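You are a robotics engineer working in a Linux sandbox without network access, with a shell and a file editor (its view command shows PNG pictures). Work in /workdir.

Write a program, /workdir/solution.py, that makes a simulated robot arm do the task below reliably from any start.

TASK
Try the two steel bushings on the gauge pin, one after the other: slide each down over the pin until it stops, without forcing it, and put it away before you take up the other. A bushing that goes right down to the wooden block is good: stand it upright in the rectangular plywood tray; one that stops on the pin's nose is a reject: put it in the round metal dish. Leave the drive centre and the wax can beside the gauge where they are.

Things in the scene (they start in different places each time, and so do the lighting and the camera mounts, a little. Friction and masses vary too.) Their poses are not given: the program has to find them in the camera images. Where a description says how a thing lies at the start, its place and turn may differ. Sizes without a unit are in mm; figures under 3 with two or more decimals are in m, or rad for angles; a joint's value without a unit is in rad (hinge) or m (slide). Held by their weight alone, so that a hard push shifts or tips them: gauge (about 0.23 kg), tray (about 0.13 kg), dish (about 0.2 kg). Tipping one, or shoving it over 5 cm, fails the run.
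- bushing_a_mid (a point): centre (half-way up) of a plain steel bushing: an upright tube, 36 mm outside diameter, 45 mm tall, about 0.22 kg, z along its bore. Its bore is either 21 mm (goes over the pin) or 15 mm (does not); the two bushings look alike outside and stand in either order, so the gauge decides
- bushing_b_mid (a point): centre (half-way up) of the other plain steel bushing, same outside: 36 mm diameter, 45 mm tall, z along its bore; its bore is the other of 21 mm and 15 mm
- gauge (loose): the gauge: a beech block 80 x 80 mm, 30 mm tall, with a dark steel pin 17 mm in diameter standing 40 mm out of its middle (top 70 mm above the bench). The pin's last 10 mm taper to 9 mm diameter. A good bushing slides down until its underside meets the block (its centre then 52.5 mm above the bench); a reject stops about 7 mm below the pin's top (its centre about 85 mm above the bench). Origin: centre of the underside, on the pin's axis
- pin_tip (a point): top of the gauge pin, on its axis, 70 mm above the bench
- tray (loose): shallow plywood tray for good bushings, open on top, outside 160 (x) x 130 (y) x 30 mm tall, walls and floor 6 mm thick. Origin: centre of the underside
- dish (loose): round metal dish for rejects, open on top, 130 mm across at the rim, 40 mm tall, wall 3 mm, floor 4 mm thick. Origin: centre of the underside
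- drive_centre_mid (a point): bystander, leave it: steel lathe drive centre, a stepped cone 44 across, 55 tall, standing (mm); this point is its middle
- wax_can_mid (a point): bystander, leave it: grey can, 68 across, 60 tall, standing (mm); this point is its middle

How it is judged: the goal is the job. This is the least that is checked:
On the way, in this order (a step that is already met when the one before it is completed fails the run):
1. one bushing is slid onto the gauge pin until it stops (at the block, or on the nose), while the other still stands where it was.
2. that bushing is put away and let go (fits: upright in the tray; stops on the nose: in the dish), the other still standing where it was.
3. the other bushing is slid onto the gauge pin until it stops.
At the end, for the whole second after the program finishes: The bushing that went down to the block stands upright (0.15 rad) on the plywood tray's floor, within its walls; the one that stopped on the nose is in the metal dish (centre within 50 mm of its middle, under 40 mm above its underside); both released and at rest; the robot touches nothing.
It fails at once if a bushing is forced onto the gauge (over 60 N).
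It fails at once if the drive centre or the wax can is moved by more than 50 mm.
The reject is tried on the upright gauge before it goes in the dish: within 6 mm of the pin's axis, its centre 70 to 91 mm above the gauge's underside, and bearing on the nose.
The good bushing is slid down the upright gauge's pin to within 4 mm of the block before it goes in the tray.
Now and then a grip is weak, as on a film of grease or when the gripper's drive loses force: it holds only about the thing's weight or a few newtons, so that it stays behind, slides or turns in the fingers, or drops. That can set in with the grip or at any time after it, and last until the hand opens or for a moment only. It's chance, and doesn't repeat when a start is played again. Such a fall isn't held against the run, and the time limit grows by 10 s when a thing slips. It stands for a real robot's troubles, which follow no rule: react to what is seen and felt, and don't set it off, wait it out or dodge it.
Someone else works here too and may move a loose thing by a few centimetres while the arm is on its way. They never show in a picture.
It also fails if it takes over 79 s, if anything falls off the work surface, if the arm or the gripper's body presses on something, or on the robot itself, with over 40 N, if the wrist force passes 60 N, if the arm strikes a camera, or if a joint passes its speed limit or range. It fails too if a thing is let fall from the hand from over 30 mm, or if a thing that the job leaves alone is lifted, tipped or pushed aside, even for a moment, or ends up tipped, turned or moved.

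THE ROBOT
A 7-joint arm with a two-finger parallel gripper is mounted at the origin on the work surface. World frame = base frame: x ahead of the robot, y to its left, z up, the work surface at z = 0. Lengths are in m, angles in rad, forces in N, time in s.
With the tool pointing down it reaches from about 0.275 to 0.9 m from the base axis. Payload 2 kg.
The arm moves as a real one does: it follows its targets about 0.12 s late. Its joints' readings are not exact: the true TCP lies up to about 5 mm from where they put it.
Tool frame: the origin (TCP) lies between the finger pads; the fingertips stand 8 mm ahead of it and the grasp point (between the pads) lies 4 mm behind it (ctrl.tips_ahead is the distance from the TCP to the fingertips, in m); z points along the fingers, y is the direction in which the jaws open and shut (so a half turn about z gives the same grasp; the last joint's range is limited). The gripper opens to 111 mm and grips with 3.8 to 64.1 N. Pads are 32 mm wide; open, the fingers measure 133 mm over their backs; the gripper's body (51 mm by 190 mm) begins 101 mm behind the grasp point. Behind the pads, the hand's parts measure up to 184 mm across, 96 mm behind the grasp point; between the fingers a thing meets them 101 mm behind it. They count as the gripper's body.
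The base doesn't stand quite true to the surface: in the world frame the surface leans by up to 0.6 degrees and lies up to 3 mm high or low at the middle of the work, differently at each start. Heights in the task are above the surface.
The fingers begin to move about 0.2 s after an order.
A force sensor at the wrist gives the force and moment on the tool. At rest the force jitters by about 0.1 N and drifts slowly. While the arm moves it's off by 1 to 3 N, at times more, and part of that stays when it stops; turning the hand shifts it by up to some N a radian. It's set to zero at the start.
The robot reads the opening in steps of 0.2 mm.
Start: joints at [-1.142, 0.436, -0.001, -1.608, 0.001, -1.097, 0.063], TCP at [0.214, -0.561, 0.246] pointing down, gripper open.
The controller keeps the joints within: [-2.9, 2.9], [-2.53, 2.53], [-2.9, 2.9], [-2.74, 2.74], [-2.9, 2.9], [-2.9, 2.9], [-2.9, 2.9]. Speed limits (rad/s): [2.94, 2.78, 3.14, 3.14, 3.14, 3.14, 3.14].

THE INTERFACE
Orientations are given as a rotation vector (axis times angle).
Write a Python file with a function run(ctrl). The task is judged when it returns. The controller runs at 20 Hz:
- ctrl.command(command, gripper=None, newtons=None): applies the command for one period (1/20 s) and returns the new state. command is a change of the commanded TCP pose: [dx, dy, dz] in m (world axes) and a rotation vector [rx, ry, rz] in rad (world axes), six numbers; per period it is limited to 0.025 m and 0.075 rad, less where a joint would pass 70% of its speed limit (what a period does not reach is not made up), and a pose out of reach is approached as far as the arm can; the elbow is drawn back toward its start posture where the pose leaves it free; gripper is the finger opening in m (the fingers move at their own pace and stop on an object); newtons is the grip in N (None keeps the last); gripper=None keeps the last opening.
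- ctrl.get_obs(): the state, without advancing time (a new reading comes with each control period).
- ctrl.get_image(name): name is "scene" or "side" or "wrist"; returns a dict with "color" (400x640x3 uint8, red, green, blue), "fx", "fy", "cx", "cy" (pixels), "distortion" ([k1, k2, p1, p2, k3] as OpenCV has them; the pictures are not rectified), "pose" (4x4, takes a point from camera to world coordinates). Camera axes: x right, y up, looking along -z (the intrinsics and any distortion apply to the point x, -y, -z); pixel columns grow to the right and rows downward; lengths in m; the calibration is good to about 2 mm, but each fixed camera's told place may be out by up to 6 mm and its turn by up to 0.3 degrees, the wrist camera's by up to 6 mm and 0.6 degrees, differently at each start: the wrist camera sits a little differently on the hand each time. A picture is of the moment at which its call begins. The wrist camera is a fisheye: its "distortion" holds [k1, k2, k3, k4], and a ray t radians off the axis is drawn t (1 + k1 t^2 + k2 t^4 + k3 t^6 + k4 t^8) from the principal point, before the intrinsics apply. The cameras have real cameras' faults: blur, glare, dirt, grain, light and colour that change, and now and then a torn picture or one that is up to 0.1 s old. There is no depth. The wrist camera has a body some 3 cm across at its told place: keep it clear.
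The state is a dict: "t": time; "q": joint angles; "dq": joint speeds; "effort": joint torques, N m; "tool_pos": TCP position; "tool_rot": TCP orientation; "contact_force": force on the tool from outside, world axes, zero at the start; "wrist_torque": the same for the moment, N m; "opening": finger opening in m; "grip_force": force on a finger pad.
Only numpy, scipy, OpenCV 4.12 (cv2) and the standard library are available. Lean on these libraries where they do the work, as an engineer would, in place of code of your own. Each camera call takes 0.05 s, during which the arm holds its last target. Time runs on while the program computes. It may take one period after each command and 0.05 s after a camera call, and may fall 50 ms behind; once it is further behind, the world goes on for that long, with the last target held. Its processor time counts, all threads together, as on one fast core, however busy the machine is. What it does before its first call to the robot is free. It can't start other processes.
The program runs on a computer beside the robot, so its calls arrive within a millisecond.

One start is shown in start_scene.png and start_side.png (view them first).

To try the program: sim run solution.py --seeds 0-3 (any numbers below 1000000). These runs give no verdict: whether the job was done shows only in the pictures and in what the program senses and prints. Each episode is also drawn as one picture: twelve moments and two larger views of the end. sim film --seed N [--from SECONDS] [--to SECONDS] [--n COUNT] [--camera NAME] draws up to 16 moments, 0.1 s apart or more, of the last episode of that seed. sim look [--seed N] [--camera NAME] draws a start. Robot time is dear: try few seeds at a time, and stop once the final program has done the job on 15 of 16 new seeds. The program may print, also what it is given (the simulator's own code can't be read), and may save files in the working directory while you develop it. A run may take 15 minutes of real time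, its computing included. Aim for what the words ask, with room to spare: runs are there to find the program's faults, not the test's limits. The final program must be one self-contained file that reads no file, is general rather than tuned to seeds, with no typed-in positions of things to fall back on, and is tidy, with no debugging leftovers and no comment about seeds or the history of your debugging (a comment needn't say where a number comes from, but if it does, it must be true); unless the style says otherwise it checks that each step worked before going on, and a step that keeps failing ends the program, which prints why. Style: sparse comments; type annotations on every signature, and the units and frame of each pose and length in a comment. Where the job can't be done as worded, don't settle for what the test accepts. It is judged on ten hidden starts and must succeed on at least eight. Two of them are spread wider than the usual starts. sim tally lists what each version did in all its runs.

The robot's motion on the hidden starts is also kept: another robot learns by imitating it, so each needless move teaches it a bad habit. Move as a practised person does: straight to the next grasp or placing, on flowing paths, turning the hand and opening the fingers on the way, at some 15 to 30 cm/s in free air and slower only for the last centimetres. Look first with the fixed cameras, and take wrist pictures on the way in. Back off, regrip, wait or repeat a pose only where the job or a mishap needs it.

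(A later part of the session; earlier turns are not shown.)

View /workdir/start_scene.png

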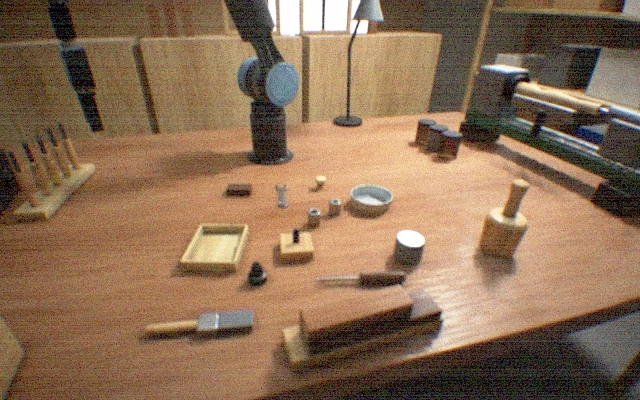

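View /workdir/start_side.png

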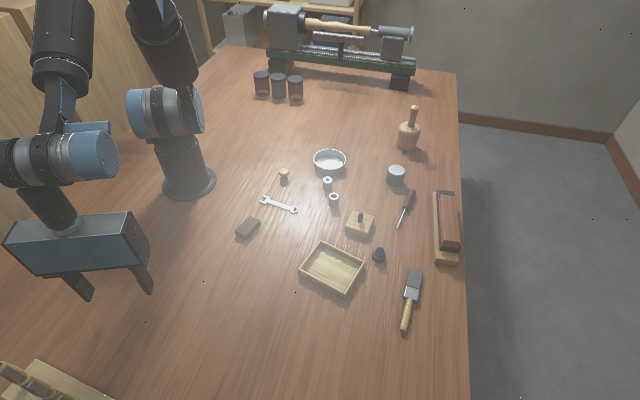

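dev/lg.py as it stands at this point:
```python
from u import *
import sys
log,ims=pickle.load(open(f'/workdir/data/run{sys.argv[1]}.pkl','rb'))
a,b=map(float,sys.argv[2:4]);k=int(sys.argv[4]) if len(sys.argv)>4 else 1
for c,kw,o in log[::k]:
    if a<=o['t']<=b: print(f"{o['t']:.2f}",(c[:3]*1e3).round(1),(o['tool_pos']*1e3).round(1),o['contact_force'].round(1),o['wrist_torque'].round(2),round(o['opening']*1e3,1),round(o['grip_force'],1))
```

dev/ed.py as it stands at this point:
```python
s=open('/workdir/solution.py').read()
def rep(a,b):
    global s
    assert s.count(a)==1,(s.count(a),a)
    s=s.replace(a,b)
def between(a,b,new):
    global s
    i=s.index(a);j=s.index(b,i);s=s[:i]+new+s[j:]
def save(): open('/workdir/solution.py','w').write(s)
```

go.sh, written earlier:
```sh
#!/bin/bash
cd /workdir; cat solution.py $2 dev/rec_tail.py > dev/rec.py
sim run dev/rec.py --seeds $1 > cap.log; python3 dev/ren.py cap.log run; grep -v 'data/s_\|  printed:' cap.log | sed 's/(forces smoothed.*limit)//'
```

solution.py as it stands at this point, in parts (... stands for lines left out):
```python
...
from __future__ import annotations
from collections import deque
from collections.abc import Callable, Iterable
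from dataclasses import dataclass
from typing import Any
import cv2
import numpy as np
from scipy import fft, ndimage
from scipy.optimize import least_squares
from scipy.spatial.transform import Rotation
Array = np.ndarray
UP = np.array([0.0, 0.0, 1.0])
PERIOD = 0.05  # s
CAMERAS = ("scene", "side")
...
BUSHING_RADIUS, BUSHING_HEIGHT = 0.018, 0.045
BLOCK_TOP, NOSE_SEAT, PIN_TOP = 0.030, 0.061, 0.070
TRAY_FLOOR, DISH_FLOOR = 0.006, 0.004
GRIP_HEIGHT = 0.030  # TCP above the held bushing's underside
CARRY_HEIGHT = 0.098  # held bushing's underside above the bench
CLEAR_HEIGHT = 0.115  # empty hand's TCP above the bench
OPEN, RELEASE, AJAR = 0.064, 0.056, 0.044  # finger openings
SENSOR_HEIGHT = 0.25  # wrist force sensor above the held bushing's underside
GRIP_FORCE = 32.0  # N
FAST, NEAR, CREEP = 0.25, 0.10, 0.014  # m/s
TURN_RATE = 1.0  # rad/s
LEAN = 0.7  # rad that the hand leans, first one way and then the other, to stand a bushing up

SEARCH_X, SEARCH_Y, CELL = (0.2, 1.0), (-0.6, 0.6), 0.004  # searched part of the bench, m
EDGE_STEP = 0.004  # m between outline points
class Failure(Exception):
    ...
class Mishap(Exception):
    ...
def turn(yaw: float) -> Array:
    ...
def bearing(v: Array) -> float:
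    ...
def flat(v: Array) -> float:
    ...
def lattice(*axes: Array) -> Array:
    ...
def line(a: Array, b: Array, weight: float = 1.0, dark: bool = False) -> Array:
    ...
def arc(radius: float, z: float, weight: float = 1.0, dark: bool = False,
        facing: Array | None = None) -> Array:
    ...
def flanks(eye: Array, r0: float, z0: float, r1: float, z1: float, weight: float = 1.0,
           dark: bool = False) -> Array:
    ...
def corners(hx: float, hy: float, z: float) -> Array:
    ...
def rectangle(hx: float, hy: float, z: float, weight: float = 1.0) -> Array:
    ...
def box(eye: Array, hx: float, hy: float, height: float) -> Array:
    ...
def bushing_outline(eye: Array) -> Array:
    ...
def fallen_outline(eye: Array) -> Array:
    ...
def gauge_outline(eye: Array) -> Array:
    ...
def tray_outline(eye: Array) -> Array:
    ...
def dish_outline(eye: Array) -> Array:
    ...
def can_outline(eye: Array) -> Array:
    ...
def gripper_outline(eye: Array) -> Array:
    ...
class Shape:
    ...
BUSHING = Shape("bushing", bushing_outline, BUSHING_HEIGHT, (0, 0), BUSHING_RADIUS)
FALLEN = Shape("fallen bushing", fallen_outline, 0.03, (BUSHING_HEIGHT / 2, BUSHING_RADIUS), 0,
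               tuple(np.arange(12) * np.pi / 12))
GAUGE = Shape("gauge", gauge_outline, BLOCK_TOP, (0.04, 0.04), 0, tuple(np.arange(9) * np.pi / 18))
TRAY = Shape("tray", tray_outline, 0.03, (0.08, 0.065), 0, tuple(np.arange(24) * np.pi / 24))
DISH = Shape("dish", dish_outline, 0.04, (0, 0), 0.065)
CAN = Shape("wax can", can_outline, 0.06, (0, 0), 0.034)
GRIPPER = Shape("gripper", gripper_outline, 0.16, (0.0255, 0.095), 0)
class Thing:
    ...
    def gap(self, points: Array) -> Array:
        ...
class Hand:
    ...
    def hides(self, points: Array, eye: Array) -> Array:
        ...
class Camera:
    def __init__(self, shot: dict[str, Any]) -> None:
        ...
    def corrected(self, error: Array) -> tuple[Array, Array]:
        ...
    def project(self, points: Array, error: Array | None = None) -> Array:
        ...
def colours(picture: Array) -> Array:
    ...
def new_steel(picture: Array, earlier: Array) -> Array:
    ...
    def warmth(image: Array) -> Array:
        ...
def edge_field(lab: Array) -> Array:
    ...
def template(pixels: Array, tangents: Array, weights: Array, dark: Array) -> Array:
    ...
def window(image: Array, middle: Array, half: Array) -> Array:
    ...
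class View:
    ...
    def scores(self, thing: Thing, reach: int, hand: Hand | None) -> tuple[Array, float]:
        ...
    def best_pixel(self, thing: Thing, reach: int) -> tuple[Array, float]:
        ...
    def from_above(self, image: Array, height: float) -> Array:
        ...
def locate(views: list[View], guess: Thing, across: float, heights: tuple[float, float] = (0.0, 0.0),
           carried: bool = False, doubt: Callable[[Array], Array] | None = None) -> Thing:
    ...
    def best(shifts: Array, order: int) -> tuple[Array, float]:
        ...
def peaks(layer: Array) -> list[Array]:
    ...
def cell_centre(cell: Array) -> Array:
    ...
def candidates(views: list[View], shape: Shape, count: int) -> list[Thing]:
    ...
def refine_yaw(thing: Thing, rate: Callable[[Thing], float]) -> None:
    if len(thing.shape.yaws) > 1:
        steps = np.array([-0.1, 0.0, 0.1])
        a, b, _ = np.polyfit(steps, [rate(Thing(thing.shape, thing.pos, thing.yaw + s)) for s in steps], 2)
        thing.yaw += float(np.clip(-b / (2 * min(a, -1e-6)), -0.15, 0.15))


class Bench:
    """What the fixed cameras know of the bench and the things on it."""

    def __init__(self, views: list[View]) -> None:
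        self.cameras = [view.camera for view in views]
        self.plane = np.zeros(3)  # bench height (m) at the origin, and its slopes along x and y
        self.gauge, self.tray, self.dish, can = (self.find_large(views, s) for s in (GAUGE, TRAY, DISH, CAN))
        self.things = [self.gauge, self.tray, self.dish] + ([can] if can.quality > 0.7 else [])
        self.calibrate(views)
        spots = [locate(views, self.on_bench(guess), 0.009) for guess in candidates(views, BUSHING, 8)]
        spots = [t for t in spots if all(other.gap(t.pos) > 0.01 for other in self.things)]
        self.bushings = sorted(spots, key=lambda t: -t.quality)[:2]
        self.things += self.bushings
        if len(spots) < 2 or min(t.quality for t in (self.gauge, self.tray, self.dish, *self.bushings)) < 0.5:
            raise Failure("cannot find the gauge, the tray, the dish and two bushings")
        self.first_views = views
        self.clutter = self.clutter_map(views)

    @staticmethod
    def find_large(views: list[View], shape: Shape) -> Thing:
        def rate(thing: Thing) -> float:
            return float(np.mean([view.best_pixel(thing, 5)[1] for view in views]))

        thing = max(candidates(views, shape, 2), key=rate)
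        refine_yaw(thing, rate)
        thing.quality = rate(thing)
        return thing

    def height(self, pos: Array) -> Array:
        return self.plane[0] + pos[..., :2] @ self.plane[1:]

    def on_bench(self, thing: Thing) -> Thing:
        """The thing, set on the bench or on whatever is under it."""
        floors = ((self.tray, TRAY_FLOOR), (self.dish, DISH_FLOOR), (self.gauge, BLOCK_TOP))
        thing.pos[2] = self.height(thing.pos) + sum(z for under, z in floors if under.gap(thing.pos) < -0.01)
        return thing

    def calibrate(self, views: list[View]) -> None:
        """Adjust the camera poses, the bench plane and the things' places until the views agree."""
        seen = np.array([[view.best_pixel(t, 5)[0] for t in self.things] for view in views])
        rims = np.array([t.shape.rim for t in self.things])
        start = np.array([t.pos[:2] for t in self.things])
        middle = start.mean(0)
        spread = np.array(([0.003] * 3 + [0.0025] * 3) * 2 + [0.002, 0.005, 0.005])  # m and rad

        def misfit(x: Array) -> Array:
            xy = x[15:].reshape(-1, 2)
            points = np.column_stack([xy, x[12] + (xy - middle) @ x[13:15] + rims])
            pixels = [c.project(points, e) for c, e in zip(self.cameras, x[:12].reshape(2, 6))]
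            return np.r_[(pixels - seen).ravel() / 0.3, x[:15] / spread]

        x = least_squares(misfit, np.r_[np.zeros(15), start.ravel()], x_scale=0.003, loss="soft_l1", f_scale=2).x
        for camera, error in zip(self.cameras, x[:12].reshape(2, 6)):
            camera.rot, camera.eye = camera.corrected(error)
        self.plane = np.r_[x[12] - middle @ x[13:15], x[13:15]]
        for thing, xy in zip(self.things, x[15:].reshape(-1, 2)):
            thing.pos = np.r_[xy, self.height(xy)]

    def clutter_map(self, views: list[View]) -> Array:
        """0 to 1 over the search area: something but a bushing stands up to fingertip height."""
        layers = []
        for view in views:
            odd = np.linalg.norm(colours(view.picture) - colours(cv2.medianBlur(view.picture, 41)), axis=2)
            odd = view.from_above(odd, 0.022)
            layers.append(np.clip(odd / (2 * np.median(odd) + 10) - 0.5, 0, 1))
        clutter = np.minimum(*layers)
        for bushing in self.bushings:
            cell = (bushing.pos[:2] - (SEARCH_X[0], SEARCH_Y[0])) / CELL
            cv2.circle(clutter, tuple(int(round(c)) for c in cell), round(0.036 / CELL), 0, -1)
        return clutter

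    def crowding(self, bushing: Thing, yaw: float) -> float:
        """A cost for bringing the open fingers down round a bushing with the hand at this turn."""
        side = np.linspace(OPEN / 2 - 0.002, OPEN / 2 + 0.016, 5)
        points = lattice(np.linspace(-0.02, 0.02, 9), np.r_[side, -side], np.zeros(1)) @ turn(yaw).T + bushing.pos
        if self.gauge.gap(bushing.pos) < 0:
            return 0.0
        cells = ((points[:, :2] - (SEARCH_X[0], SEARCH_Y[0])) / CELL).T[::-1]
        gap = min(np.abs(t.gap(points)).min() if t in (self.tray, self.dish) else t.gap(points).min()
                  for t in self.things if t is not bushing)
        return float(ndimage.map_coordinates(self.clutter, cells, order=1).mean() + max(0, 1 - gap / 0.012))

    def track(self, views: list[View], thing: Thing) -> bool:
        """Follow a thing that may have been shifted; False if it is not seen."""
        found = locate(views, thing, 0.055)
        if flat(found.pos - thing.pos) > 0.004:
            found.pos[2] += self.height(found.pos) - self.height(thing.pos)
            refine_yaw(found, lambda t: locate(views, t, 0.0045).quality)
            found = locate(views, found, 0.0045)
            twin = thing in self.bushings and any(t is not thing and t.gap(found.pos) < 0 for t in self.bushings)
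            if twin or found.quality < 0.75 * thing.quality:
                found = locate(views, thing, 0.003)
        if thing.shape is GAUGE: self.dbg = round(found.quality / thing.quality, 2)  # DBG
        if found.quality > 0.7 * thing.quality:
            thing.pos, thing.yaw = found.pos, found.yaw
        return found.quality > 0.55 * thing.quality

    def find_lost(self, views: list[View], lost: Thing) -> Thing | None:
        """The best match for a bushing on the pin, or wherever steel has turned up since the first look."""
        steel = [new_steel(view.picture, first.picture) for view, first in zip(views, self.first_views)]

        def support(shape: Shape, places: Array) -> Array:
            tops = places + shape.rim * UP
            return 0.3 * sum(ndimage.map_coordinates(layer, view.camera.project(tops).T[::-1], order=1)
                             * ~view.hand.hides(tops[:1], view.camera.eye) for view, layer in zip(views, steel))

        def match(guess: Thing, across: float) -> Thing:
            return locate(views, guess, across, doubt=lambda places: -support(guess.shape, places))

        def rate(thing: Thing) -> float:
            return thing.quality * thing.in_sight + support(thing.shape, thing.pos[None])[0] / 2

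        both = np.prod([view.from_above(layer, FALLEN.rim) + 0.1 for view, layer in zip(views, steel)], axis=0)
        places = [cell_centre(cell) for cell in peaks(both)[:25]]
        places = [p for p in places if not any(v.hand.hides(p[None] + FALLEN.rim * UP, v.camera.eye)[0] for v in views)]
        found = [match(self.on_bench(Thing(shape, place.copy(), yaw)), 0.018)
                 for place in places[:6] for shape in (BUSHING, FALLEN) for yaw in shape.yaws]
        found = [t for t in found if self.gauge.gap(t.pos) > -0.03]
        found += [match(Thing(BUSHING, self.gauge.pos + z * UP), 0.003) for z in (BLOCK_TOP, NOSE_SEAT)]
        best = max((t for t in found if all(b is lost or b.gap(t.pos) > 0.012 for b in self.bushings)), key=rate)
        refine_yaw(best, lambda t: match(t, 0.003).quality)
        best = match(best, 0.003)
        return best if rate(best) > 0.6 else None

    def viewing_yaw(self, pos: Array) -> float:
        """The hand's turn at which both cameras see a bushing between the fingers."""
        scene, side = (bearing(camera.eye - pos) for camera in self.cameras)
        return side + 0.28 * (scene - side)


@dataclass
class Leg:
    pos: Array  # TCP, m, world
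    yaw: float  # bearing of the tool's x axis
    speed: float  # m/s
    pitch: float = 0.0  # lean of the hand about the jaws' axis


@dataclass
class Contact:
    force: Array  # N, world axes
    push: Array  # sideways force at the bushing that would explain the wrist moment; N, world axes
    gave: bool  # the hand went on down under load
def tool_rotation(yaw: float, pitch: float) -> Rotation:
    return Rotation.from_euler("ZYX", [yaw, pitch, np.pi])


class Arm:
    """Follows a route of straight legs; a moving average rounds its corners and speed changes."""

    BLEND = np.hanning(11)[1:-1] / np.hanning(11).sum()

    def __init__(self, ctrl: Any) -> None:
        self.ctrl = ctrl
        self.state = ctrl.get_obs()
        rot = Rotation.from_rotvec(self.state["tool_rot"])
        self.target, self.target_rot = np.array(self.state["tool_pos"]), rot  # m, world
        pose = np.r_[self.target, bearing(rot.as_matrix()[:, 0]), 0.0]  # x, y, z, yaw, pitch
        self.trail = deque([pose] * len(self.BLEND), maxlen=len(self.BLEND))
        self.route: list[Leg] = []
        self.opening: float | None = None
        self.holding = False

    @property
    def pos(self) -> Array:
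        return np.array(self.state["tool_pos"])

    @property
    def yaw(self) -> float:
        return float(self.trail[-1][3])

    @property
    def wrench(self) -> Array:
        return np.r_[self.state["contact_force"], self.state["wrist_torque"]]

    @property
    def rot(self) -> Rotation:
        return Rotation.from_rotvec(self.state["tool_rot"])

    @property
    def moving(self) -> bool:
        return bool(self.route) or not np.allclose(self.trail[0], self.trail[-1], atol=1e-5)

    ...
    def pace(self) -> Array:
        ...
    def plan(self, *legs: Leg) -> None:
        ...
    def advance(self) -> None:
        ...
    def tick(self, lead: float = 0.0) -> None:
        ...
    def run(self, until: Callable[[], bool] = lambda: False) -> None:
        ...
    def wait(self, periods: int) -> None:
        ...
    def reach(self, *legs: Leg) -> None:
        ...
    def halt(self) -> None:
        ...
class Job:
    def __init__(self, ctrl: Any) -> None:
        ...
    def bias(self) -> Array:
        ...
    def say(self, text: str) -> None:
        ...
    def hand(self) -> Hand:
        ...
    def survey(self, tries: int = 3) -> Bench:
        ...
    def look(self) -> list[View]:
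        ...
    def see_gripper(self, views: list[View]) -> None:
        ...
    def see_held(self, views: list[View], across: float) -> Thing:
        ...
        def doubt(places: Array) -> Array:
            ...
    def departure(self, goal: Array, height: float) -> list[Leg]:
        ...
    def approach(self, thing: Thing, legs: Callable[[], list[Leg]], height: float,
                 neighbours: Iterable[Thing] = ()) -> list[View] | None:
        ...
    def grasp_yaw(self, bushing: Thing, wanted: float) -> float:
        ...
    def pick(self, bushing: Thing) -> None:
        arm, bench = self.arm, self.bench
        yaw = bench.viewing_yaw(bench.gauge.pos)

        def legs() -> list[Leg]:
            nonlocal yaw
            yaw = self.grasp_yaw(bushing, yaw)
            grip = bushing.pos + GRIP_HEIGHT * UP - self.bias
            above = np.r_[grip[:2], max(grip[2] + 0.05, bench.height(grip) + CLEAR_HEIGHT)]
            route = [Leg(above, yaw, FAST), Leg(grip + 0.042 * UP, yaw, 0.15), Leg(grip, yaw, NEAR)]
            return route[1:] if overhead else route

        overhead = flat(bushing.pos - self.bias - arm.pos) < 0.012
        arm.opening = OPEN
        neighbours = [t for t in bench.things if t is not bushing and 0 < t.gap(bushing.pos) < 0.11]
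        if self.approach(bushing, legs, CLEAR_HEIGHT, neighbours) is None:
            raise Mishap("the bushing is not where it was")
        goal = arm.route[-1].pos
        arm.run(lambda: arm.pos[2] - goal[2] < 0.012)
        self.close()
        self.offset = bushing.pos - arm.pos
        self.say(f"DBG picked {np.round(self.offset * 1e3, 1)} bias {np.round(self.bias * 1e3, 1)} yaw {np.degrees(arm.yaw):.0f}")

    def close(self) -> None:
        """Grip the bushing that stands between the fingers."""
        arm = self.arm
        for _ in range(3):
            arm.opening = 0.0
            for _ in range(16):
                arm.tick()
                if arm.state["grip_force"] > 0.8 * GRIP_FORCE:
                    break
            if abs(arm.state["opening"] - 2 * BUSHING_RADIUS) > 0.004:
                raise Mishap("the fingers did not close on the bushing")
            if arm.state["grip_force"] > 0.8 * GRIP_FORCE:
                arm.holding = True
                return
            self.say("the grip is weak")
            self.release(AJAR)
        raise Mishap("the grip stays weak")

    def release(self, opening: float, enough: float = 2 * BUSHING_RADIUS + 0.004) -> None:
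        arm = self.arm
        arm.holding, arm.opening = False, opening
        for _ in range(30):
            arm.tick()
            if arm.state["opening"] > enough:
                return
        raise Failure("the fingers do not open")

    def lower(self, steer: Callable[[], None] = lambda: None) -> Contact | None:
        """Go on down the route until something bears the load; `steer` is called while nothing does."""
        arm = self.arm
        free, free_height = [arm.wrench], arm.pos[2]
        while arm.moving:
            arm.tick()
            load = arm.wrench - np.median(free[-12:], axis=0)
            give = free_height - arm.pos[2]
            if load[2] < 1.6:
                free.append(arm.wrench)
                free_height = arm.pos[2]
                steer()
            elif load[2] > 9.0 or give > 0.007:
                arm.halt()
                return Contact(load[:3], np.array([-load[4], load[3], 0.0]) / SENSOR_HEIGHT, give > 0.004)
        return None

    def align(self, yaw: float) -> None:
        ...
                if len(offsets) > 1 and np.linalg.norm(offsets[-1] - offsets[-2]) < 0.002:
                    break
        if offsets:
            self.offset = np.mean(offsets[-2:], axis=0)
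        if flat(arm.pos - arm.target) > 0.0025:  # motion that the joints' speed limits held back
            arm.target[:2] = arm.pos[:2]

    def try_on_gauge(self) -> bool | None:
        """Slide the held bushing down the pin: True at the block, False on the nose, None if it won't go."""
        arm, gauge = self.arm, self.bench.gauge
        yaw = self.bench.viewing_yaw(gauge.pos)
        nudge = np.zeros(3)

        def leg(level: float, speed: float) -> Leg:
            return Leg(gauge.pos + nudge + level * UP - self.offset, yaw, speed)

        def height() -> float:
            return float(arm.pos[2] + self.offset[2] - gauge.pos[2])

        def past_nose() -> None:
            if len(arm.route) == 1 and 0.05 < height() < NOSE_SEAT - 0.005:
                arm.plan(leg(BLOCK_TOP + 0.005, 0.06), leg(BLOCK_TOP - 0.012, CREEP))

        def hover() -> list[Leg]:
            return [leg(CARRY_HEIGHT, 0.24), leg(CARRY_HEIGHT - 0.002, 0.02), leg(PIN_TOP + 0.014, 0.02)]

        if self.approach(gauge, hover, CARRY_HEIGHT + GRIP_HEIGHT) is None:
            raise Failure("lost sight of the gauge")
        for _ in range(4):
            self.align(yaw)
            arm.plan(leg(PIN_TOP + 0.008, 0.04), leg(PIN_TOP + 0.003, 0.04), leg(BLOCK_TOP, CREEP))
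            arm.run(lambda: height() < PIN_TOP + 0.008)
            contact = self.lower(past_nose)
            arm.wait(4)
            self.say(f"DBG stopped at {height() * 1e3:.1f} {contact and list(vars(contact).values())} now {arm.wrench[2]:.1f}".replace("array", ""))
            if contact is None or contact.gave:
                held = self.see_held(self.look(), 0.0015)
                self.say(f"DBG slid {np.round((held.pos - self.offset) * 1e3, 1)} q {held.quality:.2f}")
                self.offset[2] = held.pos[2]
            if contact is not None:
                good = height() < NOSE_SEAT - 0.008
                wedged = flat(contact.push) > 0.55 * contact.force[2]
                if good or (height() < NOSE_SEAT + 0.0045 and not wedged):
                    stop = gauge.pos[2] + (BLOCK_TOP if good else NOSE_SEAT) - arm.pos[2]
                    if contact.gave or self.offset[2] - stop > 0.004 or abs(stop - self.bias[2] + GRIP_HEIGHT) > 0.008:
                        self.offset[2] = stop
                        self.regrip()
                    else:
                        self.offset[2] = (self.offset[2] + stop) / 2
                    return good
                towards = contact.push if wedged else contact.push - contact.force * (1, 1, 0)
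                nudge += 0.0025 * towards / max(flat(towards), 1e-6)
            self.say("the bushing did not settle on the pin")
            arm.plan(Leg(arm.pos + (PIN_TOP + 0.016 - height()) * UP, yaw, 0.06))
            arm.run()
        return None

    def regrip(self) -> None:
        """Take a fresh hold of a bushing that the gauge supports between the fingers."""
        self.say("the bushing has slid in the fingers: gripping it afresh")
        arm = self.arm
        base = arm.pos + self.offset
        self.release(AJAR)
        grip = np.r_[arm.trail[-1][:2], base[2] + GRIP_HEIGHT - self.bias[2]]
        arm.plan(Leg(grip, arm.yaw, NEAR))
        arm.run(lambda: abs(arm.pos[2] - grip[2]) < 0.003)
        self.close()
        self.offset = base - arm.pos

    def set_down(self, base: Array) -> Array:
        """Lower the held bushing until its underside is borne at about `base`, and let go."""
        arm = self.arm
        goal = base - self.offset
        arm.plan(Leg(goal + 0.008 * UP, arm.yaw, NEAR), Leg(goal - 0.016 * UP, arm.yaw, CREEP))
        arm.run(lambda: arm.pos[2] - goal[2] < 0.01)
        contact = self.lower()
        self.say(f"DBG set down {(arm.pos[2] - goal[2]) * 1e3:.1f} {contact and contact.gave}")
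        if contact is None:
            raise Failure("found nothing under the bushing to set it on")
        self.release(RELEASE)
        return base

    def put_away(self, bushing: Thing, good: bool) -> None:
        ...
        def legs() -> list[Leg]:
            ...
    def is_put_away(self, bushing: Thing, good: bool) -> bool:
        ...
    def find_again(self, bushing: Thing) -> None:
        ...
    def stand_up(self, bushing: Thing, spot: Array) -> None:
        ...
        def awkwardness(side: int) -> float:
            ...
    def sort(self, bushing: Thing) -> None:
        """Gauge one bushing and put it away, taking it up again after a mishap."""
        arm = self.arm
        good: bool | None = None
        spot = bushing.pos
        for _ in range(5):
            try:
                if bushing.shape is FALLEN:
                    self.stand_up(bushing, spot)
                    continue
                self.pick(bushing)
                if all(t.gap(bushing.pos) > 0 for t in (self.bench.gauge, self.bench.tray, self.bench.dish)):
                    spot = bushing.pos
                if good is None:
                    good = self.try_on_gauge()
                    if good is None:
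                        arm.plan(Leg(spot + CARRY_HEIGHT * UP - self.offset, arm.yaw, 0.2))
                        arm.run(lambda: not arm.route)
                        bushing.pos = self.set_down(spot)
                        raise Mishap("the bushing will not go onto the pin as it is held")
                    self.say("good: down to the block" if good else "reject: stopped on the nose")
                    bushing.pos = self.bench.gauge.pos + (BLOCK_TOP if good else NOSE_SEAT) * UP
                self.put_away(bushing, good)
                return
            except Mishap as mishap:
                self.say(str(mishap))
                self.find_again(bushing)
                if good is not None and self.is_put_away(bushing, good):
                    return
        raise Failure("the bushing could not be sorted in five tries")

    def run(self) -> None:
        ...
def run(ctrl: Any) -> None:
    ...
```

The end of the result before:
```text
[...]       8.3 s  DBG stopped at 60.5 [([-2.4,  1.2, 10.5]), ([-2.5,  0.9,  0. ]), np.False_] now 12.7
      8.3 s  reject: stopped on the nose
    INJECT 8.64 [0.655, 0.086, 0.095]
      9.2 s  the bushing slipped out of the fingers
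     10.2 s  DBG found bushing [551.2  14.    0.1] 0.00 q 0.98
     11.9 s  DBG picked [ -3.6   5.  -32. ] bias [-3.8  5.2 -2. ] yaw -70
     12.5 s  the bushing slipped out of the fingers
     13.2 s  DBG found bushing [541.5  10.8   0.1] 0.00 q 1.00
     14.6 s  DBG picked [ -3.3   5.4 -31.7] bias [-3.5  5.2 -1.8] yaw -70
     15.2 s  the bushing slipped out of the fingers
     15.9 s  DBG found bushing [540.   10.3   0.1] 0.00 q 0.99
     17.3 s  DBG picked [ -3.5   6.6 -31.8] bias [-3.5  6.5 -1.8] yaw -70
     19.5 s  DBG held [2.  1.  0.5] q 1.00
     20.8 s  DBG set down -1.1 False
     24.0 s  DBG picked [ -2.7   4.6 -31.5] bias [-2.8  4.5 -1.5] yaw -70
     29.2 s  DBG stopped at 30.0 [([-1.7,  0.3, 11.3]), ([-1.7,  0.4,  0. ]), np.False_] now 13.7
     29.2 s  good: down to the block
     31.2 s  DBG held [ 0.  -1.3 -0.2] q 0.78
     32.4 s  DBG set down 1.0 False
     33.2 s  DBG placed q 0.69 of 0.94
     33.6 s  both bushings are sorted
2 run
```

```bash
cd /workdir; python3 dev/lg.py 28 11.7 12.6;  python3 dev/lg.py 28 14.4 15.3; sim film --seed 28 --from 8.5 --to 18 --n 16 --camera wrist
```

View /workdir/pics/part_3_28.png

```text
11.72 [ 0.   0.  -0.2] [554.6   7.7  33.2] [ 0.1 -0.2 -0.5] [ 0.01 -0.01  0.  ] 64.1 0.0
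11.78 [ 0.  0. -0.] [554.6   8.1  32.3] [-0.1 -0.3 -0.2] [ 0.01 -0.01 -0.  ] 64.1 0.0
11.82 [0. 0. 0.] [554.8   8.5  32.1] [-0.2  0.1 -0.1] [ 0.   -0.02 -0.01] 57.7 0.0
11.88 [0. 0. 0.] [554.9   8.8  32.1] [-0.2  0.2  0.3] [0.01 0.01 0.01] 46.2 0.0
11.93 [0. 0. 0.] [554.9   9.   32.1] [ 0.9 -0.6  2.1] [-0.23 -0.17  0.04] 34.6 32.1
11.97 [0.  0.  0.1] [555.    9.1  32.1] [-0.3 -0.8  2.3] [-0.22 -0.   -0.01] 34.6 32.0
12.03 [0.  0.  0.3] [555.    9.2  32.1] [-0.2 -0.3  2.1] [-0.19 -0.05 -0.01] 34.6 32.0
12.07 [0.  0.  0.8] [555.    9.3  32.1] [ 0.2 -0.6  1.9] [-0.15 -0.08 -0.01] 34.6 32.0
12.12 [0.  0.  1.7] [554.9   9.3  32.2] [ 0.4  0.3 -1.3] [ 0.05 -0.11  0.  ] 34.4 20.7
12.18 [0. 0. 3.] [554.6   9.3  32.6] [ 0.5  0.2 -1.7] [ 0.04 -0.13  0.  ] 34.4 14.4
12.22 [0.  0.  4.5] [553.9   9.2  33.8] [ 0.2 -0.2 -1.5] [ 0.03 -0.08  0.  ] 34.4 13.8
12.28 [0.  0.  5.9] [553.4   9.1  36.3] [-0.4  0.5 -1.7] [ 0.02 -0.08 -0.  ] 34.4 13.7
12.32 [0.  0.  7.1] [553.3   9.   40.5] [ 0.2 -0.5 -1.4] [ 0.03 -0.06  0.  ] 34.4 13.7
12.38 [0.  0.  7.9] [553.4   8.9  46.2] [-0.1 -0.7 -1.3] [-0.01  0.04 -0.  ] 34.4 13.7
12.43 [0.  0.  8.3] [553.6   8.9  53.4] [-0.6 -0.7 -2.2] [-0.01  0.07  0.  ] 34.0 13.6
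12.47 [-0.  -0.   8.5] [554.6   9.   61.8] [-0.3 -0.5  0.3] [-0.02  0.07 -0.01] 15.3 0.0
12.53 [-0.  -0.   8.3] [555.1   9.2  70.7] [0.2 0.1 0.1] [ 0.01 -0.03  0.  ] 5.4 0.0
12.57 [-0.1 -0.1  7.8] [555.3   9.2  79.7] [ 0.4 -0.1 -0.1] [-0.01 -0.01 -0.01] 1.8 0.0
14.43 [-0.   0.  -0.4] [544.5   5.2  33.6] [-0.3 -0.1  0.2] [-0.01 -0.02 -0.01] 64.1 0.0
14.47 [-0.   0.  -0.1] [544.5   5.3  32.3] [ 0.2 -0.4 -0.1] [-0.    0.01 -0.  ] 64.1 0.0
14.53 [0. 0. 0.] [544.6   5.3  31.8] [-0.3 -0.1 -0.2] [-0. -0. -0.] 57.7 0.0
14.57 [0. 0. 0.] [544.8   5.3  31.8] [-0.  -0.1  0.3] [ 0.   -0.02  0.01] 46.2 0.0
14.62 [0. 0. 0.] [544.8   5.4  31.8] [-0.8  0.1  3.9] [ 0.03  0.14 -0.04] 34.4 32.1
14.68 [0.  0.  0.1] [544.9   5.4  31.8] [-0.7 -0.5  3.2] [-0.06  0.07 -0.01] 34.4 32.0
14.72 [0.  0.  0.3] [544.8   5.4  31.8] [-0.8 -0.9  3.3] [-0.15  0.06 -0.02] 34.4 32.0
14.78 [0.  0.  0.8] [544.9   5.4  31.8] [-0.3 -0.8  1.6] [-0.15 -0.   -0.01] 34.4 32.0
14.82 [0.  0.  1.7] [544.9   5.5  31.9] [ 0.  -0.2 -1.2] [-0.01 -0.08 -0.01] 34.4 18.0
14.88 [0. 0. 3.] [544.8   5.6  32.4] [ 0.4 -0.2 -1.1] [ 0.05 -0.18  0.  ] 34.6 8.4
14.93 [0.  0.  4.5] [544.3   5.6  33.7] [ 0.2 -0.  -1.3] [ 0.05 -0.13 -0.  ] 34.6 7.7
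14.97 [0.  0.  5.9] [543.7   5.6  36.3] [ 0.2 -0.1 -1.6] [ 0.04 -0.1   0.  ] 34.6 7.6
15.03 [0.  0.  7.1] [543.5   5.5  40.4] [ 0.  -0.4 -1.9] [ 0.05 -0.1   0.  ] 34.6 7.6
15.07 [0.  0.  7.9] [543.5   5.5  46.1] [-0.2 -0.1 -0.8] [-0.04  0.05  0.  ] 34.4 7.6
15.12 [0.  0.  8.3] [543.6   5.5  53.3] [-0.1 -0.7 -0.3] [-0.03  0.08  0.01] 34.2 7.5
15.18 [-0.  -0.   8.5] [544.2   5.7  61.5] [-0.7 -0.3 -0.3] [ 0.01  0.01 -0.  ] 16.5 0.0
15.22 [-0.  -0.   8.3] [544.8   5.7  70.4] [ 0.   0.  -0.2] [-0.   -0.02  0.  ] 5.8 0.0
15.28 [-0.  -0.1  7.8] [545.2   5.8  79.3] [ 0.6  0.5 -0.2] [-0.   -0.01  0.  ] 2.0 0.0
picture: /workdir/pics/part_3_28.png
```

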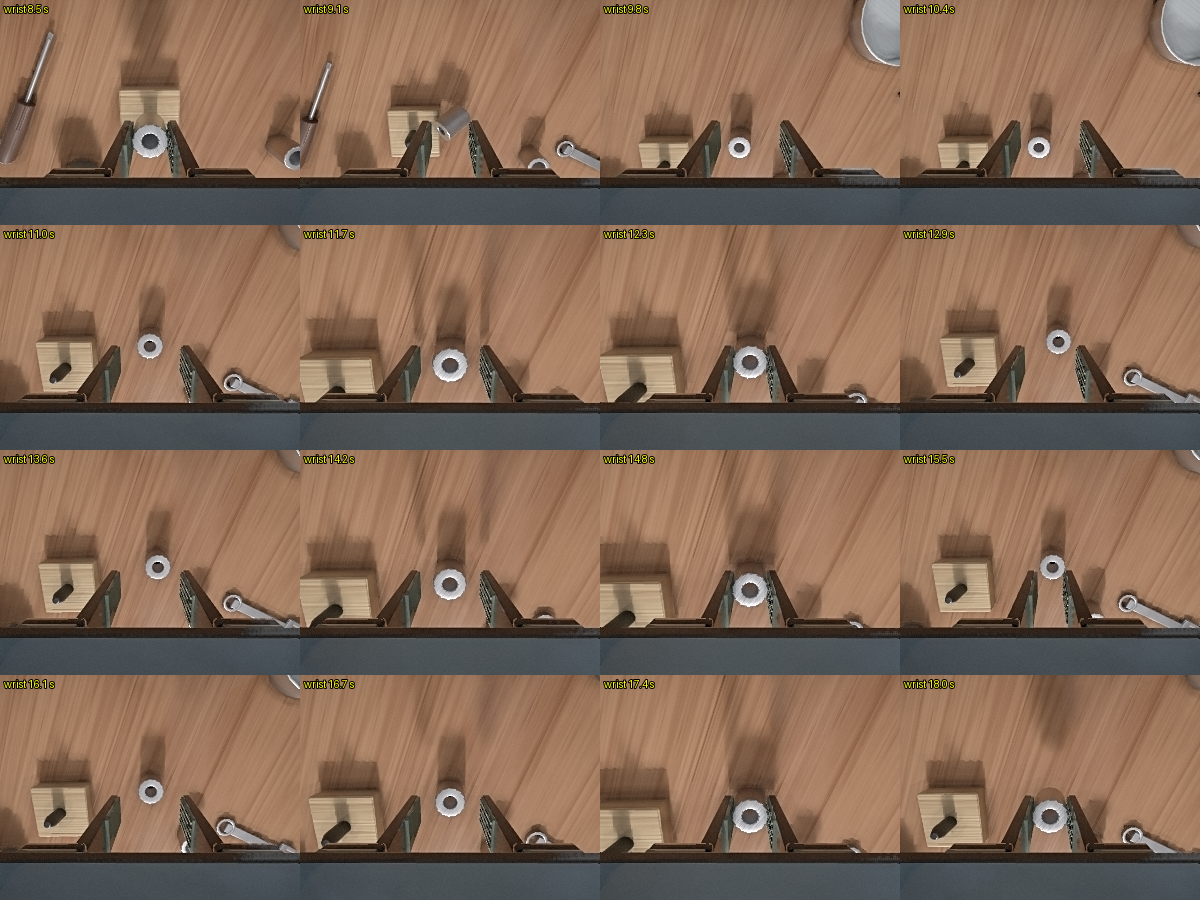

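```bash
cd /workdir/dev; python3 - <<'E'
from ed import *
rep("    gave: bool  # the hand went on down under load","    give: float  # how far the hand went on down under load, m")
rep("SENSOR_HEIGHT, give > 0.004)","SENSOR_HEIGHT, give)")
rep("{contact and contact.gave}","{contact and round(contact.give * 1e3, 1)}")
rep('''    @property
    def moving(self)''','''    @property
    def firm(self) -> bool:
        return self.state["grip_force"] > 0.9 * GRIP_FORCE

    @property
    def moving(self)''')
s2=s
between("    def close(self)","    def release(",'''    def close(self, base: Array) -> None:
        """Grip the bushing that is between the fingers, its underside at `base` (m, as seen)."""
        arm = self.arm
        arm.opening = 0.0
        for _ in range(16):
            arm.tick()
            if arm.firm:
                break
        if abs(arm.state["opening"] - 2 * BUSHING_RADIUS) > 0.004:
            raise Mishap("the fingers did not close on the bushing")
        arm.holding = True
        self.offset = base - arm.pos

    def regrip(self, base: Array) -> None:
        """Take a fresh hold of a bushing that is supported at `base` (m, as seen) between the fingers."""
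        arm = self.arm
        self.release(AJAR)
        grip = np.r_[arm.trail[-1][:2], base[2] + GRIP_HEIGHT - self.bias[2]]
        arm.plan(Leg(grip, arm.yaw, NEAR))
        arm.run(lambda: abs(arm.pos[2] - grip[2]) < 0.002)
        self.close(base)

    def lift_off(self) -> None:
        """Start the bushing upwards, gripping it afresh if the grip fades as it takes the weight."""
        arm = self.arm
        base = arm.pos + self.offset
        for _ in range(4):
            start = arm.pos[2]
            arm.plan(*self.departure(arm.trail[-1][:3], CARRY_HEIGHT + GRIP_HEIGHT))
            arm.run(lambda: arm.pos[2] - start > 0.002 or not arm.firm)
            if arm.firm:
                return
            self.say("the grip is weak: gripping afresh")
            arm.halt()
            self.regrip(base)
        raise Failure("the grip stays weak")

''')
rep('''        self.close()
        self.offset = bushing.pos - arm.pos
''','''        self.close(bushing.pos)
''')
rep('''yaw {np.degrees(arm.yaw):.0f}")
''','''yaw {np.degrees(arm.yaw):.0f}")
        self.lift_off()
''')
between("    def try_on_gauge(","    def set_down(",'''    def slide_on(self, leg: Callable[[float, float], Leg]) -> tuple[Contact | None, bool]:
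        """Lower the bushing over the pin; returns the contact and whether it passed the nose freely."""
        arm = self.arm
        passed = False

        def speed_up_past_nose() -> None:
            nonlocal passed
            if not passed and self.on_gauge() < NOSE_SEAT - 0.005:
                passed = True
                arm.plan(leg(BLOCK_TOP + 0.006, 0.06), leg(BLOCK_TOP - 0.012, CREEP))

        arm.plan(leg(PIN_TOP + 0.008, 0.04), leg(PIN_TOP + 0.003, 0.04), leg(BLOCK_TOP, CREEP))
        arm.run(lambda: self.on_gauge() < PIN_TOP + 0.008)
        contact = self.lower(speed_up_past_nose)
        arm.wait(4)
        return contact, passed

    def on_gauge(self) -> float:
        """Height (m) of the held bushing's underside above the gauge's."""
        return float(self.arm.pos[2] + self.offset[2] - self.bench.gauge.pos[2])

    def try_on_gauge(self) -> bool | None:
        """Slide the held bushing down the pin: True at the block, False on the nose, None if it won't go."""
        arm, gauge = self.arm, self.bench.gauge
        yaw = self.bench.viewing_yaw(gauge.pos)
        nudge = np.zeros(3)

        def leg(level: float, speed: float) -> Leg:
            return Leg(gauge.pos + nudge + level * UP - self.offset, yaw, speed)

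        def hover() -> list[Leg]:
            return [leg(CARRY_HEIGHT, 0.24), leg(CARRY_HEIGHT - 0.002, 0.02), leg(PIN_TOP + 0.014, 0.02)]

        if self.approach(gauge, hover, CARRY_HEIGHT + GRIP_HEIGHT) is None:
            raise Failure("lost sight of the gauge")
        for _ in range(4):
            self.align(yaw)
            contact, passed = self.slide_on(leg)
            self.say(f"DBG stopped at {self.on_gauge() * 1e3:.1f} {contact and [contact.force, contact.push, round(float(contact.give) * 1e3, 1)]} now {arm.wrench[2]:.1f}".replace("array", ""))
            slid = 0.0
            if contact is None or contact.give > 0.004:
                slid = self.see_held(self.look(), 0.0015).pos[2] - self.offset[2]
                self.say(f"DBG slid {slid * 1e3:.1f}")
                self.offset[2] += slid
            if contact is not None:
                stopped = contact.force[2] > STOP_FORCE or slid > contact.give / 2
                wedged = flat(contact.push) > 0.55 * contact.force[2]
                if passed or (stopped and not wedged and abs(self.on_gauge() - NOSE_SEAT) < 0.0045):
                    self.secure(BLOCK_TOP if passed else NOSE_SEAT, contact)
                    return passed
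                towards = contact.push if wedged else contact.push - contact.force * (1, 1, 0)
                nudge += 0.0025 * towards / max(flat(towards), 1e-6)
            self.say("the bushing did not settle on the pin")
            arm.plan(Leg(arm.pos + (PIN_TOP + 0.016 - self.on_gauge()) * UP, yaw, 0.06))
            arm.run()
        return None

    def secure(self, level: float, contact: Contact) -> None:
        """Make sure that the bushing rests at a level (m) of the gauge and is gripped at the usual height."""
        above = self.on_gauge() - level
        grip_error = self.bias[2] - self.offset[2] - GRIP_HEIGHT
        if contact.give > 0.004 or above > 0.004 or abs(grip_error) > 0.007:
            self.say("the bushing has shifted in the fingers: gripping afresh")
            self.regrip(self.arm.pos + self.offset - above * UP)
        else:
            self.offset[2] -= above / 2

''')
rep("elif load[2] > 9.0 or","elif load[2] > STOP_FORCE or")
rep("GRIP_FORCE = 32.0  # N","GRIP_FORCE, STOP_FORCE = 32.0, 9.0  # N")
rep('''        self.close()
        in_hand = arm.rot.inv().apply(centre - self.bias - arm.pos)''','''        self.close(bushing.pos)
        in_hand = arm.rot.inv().apply(centre - self.bias - arm.pos)''')
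rep('''(BLOCK_TOP if good else NOSE_SEAT) * UP
''','''(BLOCK_TOP if good else NOSE_SEAT) * UP
                    self.lift_off()
''')
rep("Leg(goal + 0.008 * UP, arm.yaw, NEAR)","Leg(goal + 0.009 * UP, arm.yaw, NEAR)")
rep("arm.pos[2] - goal[2] < 0.01)","arm.pos[2] - goal[2] < 0.011)")
rep("        for _ in range(5):\n            try:","        for _ in range(7):\n            try:")
rep("could not be sorted in five tries","keeps getting away")
save()
E
cd ..; dev/go.sh 29-36 | grep -v 'drawn\|DBG picked\|DBG held\|: down to\|: stopped on' | awk '/DBG gauge/{printf "[%s q%s]", $(NF-6)=="held"?$(NF-7):"", $NF; next}{print}'
```

```text
seed 29: ran (26.2 s, 0.7 s of it while the program computed)
  peaks : {'wrist_N': 25.63, 'joint_speed': 0.21}
[0.96 q0.98][0.95 q1.05]      8.5 s  DBG stopped at 60.4 [([-1.6,  0.6,  9.4]), ([-1.9,  0.7,  0. ]), 0.9] now 10.5
     11.8 s  DBG set down -1.7 0.6
[0.95 q1.05][0.97 q1.04]     20.1 s  DBG stopped at 30.7 [([-1.6,  0.8, 12.3]), ([-2.2,  0.6,  0. ]), 0.6] now 11.5
     23.8 s  DBG set down 1.0 0.4
     24.6 s  DBG placed q 0.77 of 0.88
     24.9 s  both bushings are sorted
seed 30: ran (28.43 s, 0.68 s of it while the program computed)
  peaks : {'wrist_N': 23.26, 'joint_speed': 0.18}
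[0.96 q0.56][0.95 q0.60]      8.8 s  DBG stopped at 61.5 [([-1.2,  1.8, 12.2]), ([-1.4,  2.3,  0. ]), 1.4] now 9.5
     12.0 s  DBG set down 0.4 0.9
[0.97 q0.58][0.96 q0.52]     21.7 s  DBG stopped at 31.7 [([-2.3,  1.5, 12. ]), ([-2.3,  1.1,  0. ]), 0.5] now 5.8
     25.9 s  DBG set down -1.8 0.3
     26.7 s  DBG placed q 0.47 of 0.84
     27.1 s  both bushings are sorted
seed 31: ran (25.8 s, 0.4 s of it while the program computed)
  peaks : {'wrist_N': 21.94, 'joint_speed': 0.22}; upsets: ['bushing_a was moved 18 mm at 2.4 s']
      2.8 s  following a shift at the bushing
[1.01 q0.78][1.01 q0.87]      9.5 s  DBG stopped at 30.6 [([-3. ,  1.9, 24.4]), ([-2.9,  1.4,  0. ]), 0.4] now 17.1
     13.0 s  DBG set down -0.9 0.4
     13.8 s  DBG placed q 0.80 of 0.90
[1.0 q0.76][1.0 q0.74]     20.1 s  DBG stopped at 61.1 [([-1.8,  0.8, 11. ]), ([-1.8,  1.1,  0. ]), 0.9] now 13.4
     23.4 s  DBG set down 1.5 0.8
     24.4 s  both bushings are sorted
seed 32: ran (26.87 s, 0.42 s of it while the program computed)
  peaks : {'wrist_N': 23.08, 'joint_speed': 0.29}
[0.99 q0.98][0.99 q0.99]     10.3 s  DBG stopped at 30.5 [([-4.5,  1.8, 22.8]), ([-3.4,  1.7,  0. ]), 0.2] now 8.6
     13.2 s  DBG set down 0.7 1.0
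     14.0 s  DBG placed q 0.90 of 1.00
[0.99 q0.98][1.0 q0.97]     20.4 s  DBG stopped at 61.1 [([-3.1,  1.8, 12.5]), ([-2.9,  1.5,  0. ]), 1.4] now 9.8
     24.5 s  DBG set down -1.3 0.4
     25.6 s  both bushings are sorted
seed 33: ran (27.8 s, 0.6 s of it while the program computed)
  peaks : {'wrist_N': 36.16, 'joint_speed': 0.24}; upsets: ['bushing_a was moved 18 mm at 2.8 s']
      3.0 s  following a shift at the bushing
[0.99 q1.13][0.97 q1.12]      9.7 s  DBG stopped at 28.3 [([-0. ,  0.4,  9.6]), ([-0.5,  0.1,  0. ]), 0.5] now 2.4
     13.5 s  DBG set down 0.9 0.7
     14.3 s  DBG placed q 0.99 of 1.02
     17.0 s  the grip is weak: gripping afresh
[1.0 q1.12][0.99 q1.11]     22.4 s  DBG stopped at 59.0 [([-2.7,  2.4, 12.3]), ([-2.6,  2.3,  0. ]), 1.2] now 12.1
     25.4 s  DBG set down 1.1 0.4
     26.5 s  both bushings are sorted
seed 34: ran (29.51 s, 0.46 s of it while the program computed)
  peaks : {'wrist_N': 33.54, 'joint_speed': 0.23}
[ q0.92][ q0.94]      9.1 s  DBG stopped at 59.0 [([-2. ,  1.3, 10.9]), ([-2.1,  1.3,  0. ]), 1.4] now 10.8
     13.0 s  DBG set down -2.6 0.5
[0.98 q0.96][0.98 q1.01]     23.5 s  DBG stopped at 26.9 [([-1. ,  0.8,  9.6]), ([-1.7,  0.5,  0. ]), 0.6] now 8.2
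     27.0 s  DBG set down 1.9 0.5
     27.8 s  DBG placed q 0.91 of 0.88
     28.2 s  both bushings are sorted
seed 35: ran (26.48 s, 0.48 s of it while the program computed)
  peaks : {'wrist_N': 30.8, 'joint_speed': 0.2}; upsets: ['bushing_a was moved 22 mm at 2.2 s']
      2.9 s  following a shift at the bushing
[0.97 q0.76][0.97 q0.83]      9.9 s  DBG stopped at 30.3 [([-0.6, -0.5,  9.3]), ([-0.2, -0.6,  0. ]), 0.7] now 13.6
     13.0 s  DBG set down 1.3 0.7
     13.8 s  DBG placed q 0.65 of 1.04
[0.97 q0.76][0.98 q0.81]     19.8 s  DBG stopped at 60.5 [([-2. ,  0.8, 10.4]), ([-2.,  1.,  0.]), 0.8] now 13.2
     24.1 s  DBG set down -2.3 0.2
     25.1 s  both bushings are sorted
seed 36: ran (25.57 s, 0.28 s of it while the program computed)
  peaks : {'wrist_N': 24.21, 'joint_speed': 0.18}
[0.98 q0.89][0.98 q0.84]      7.8 s  DBG stopped at 59.8 [([-1.2,  1.2, 10.6]), ([-1.3,  0.9,  0. ]), 0.9] now 8.6
     10.7 s  DBG set down -1.2 0.6
[0.98 q0.93][0.99 q0.95]     19.4 s  DBG stopped at 27.9 [([-2.6,  1.4, 18.4]), ([-2.4,  1.3,  0. ]), 2.1] now 6.4
     23.1 s  DBG set down 1.3 0.5
     23.9 s  DBG placed q 0.74 of 0.98
     24.3 s  both bushings are sorted
8 run
```

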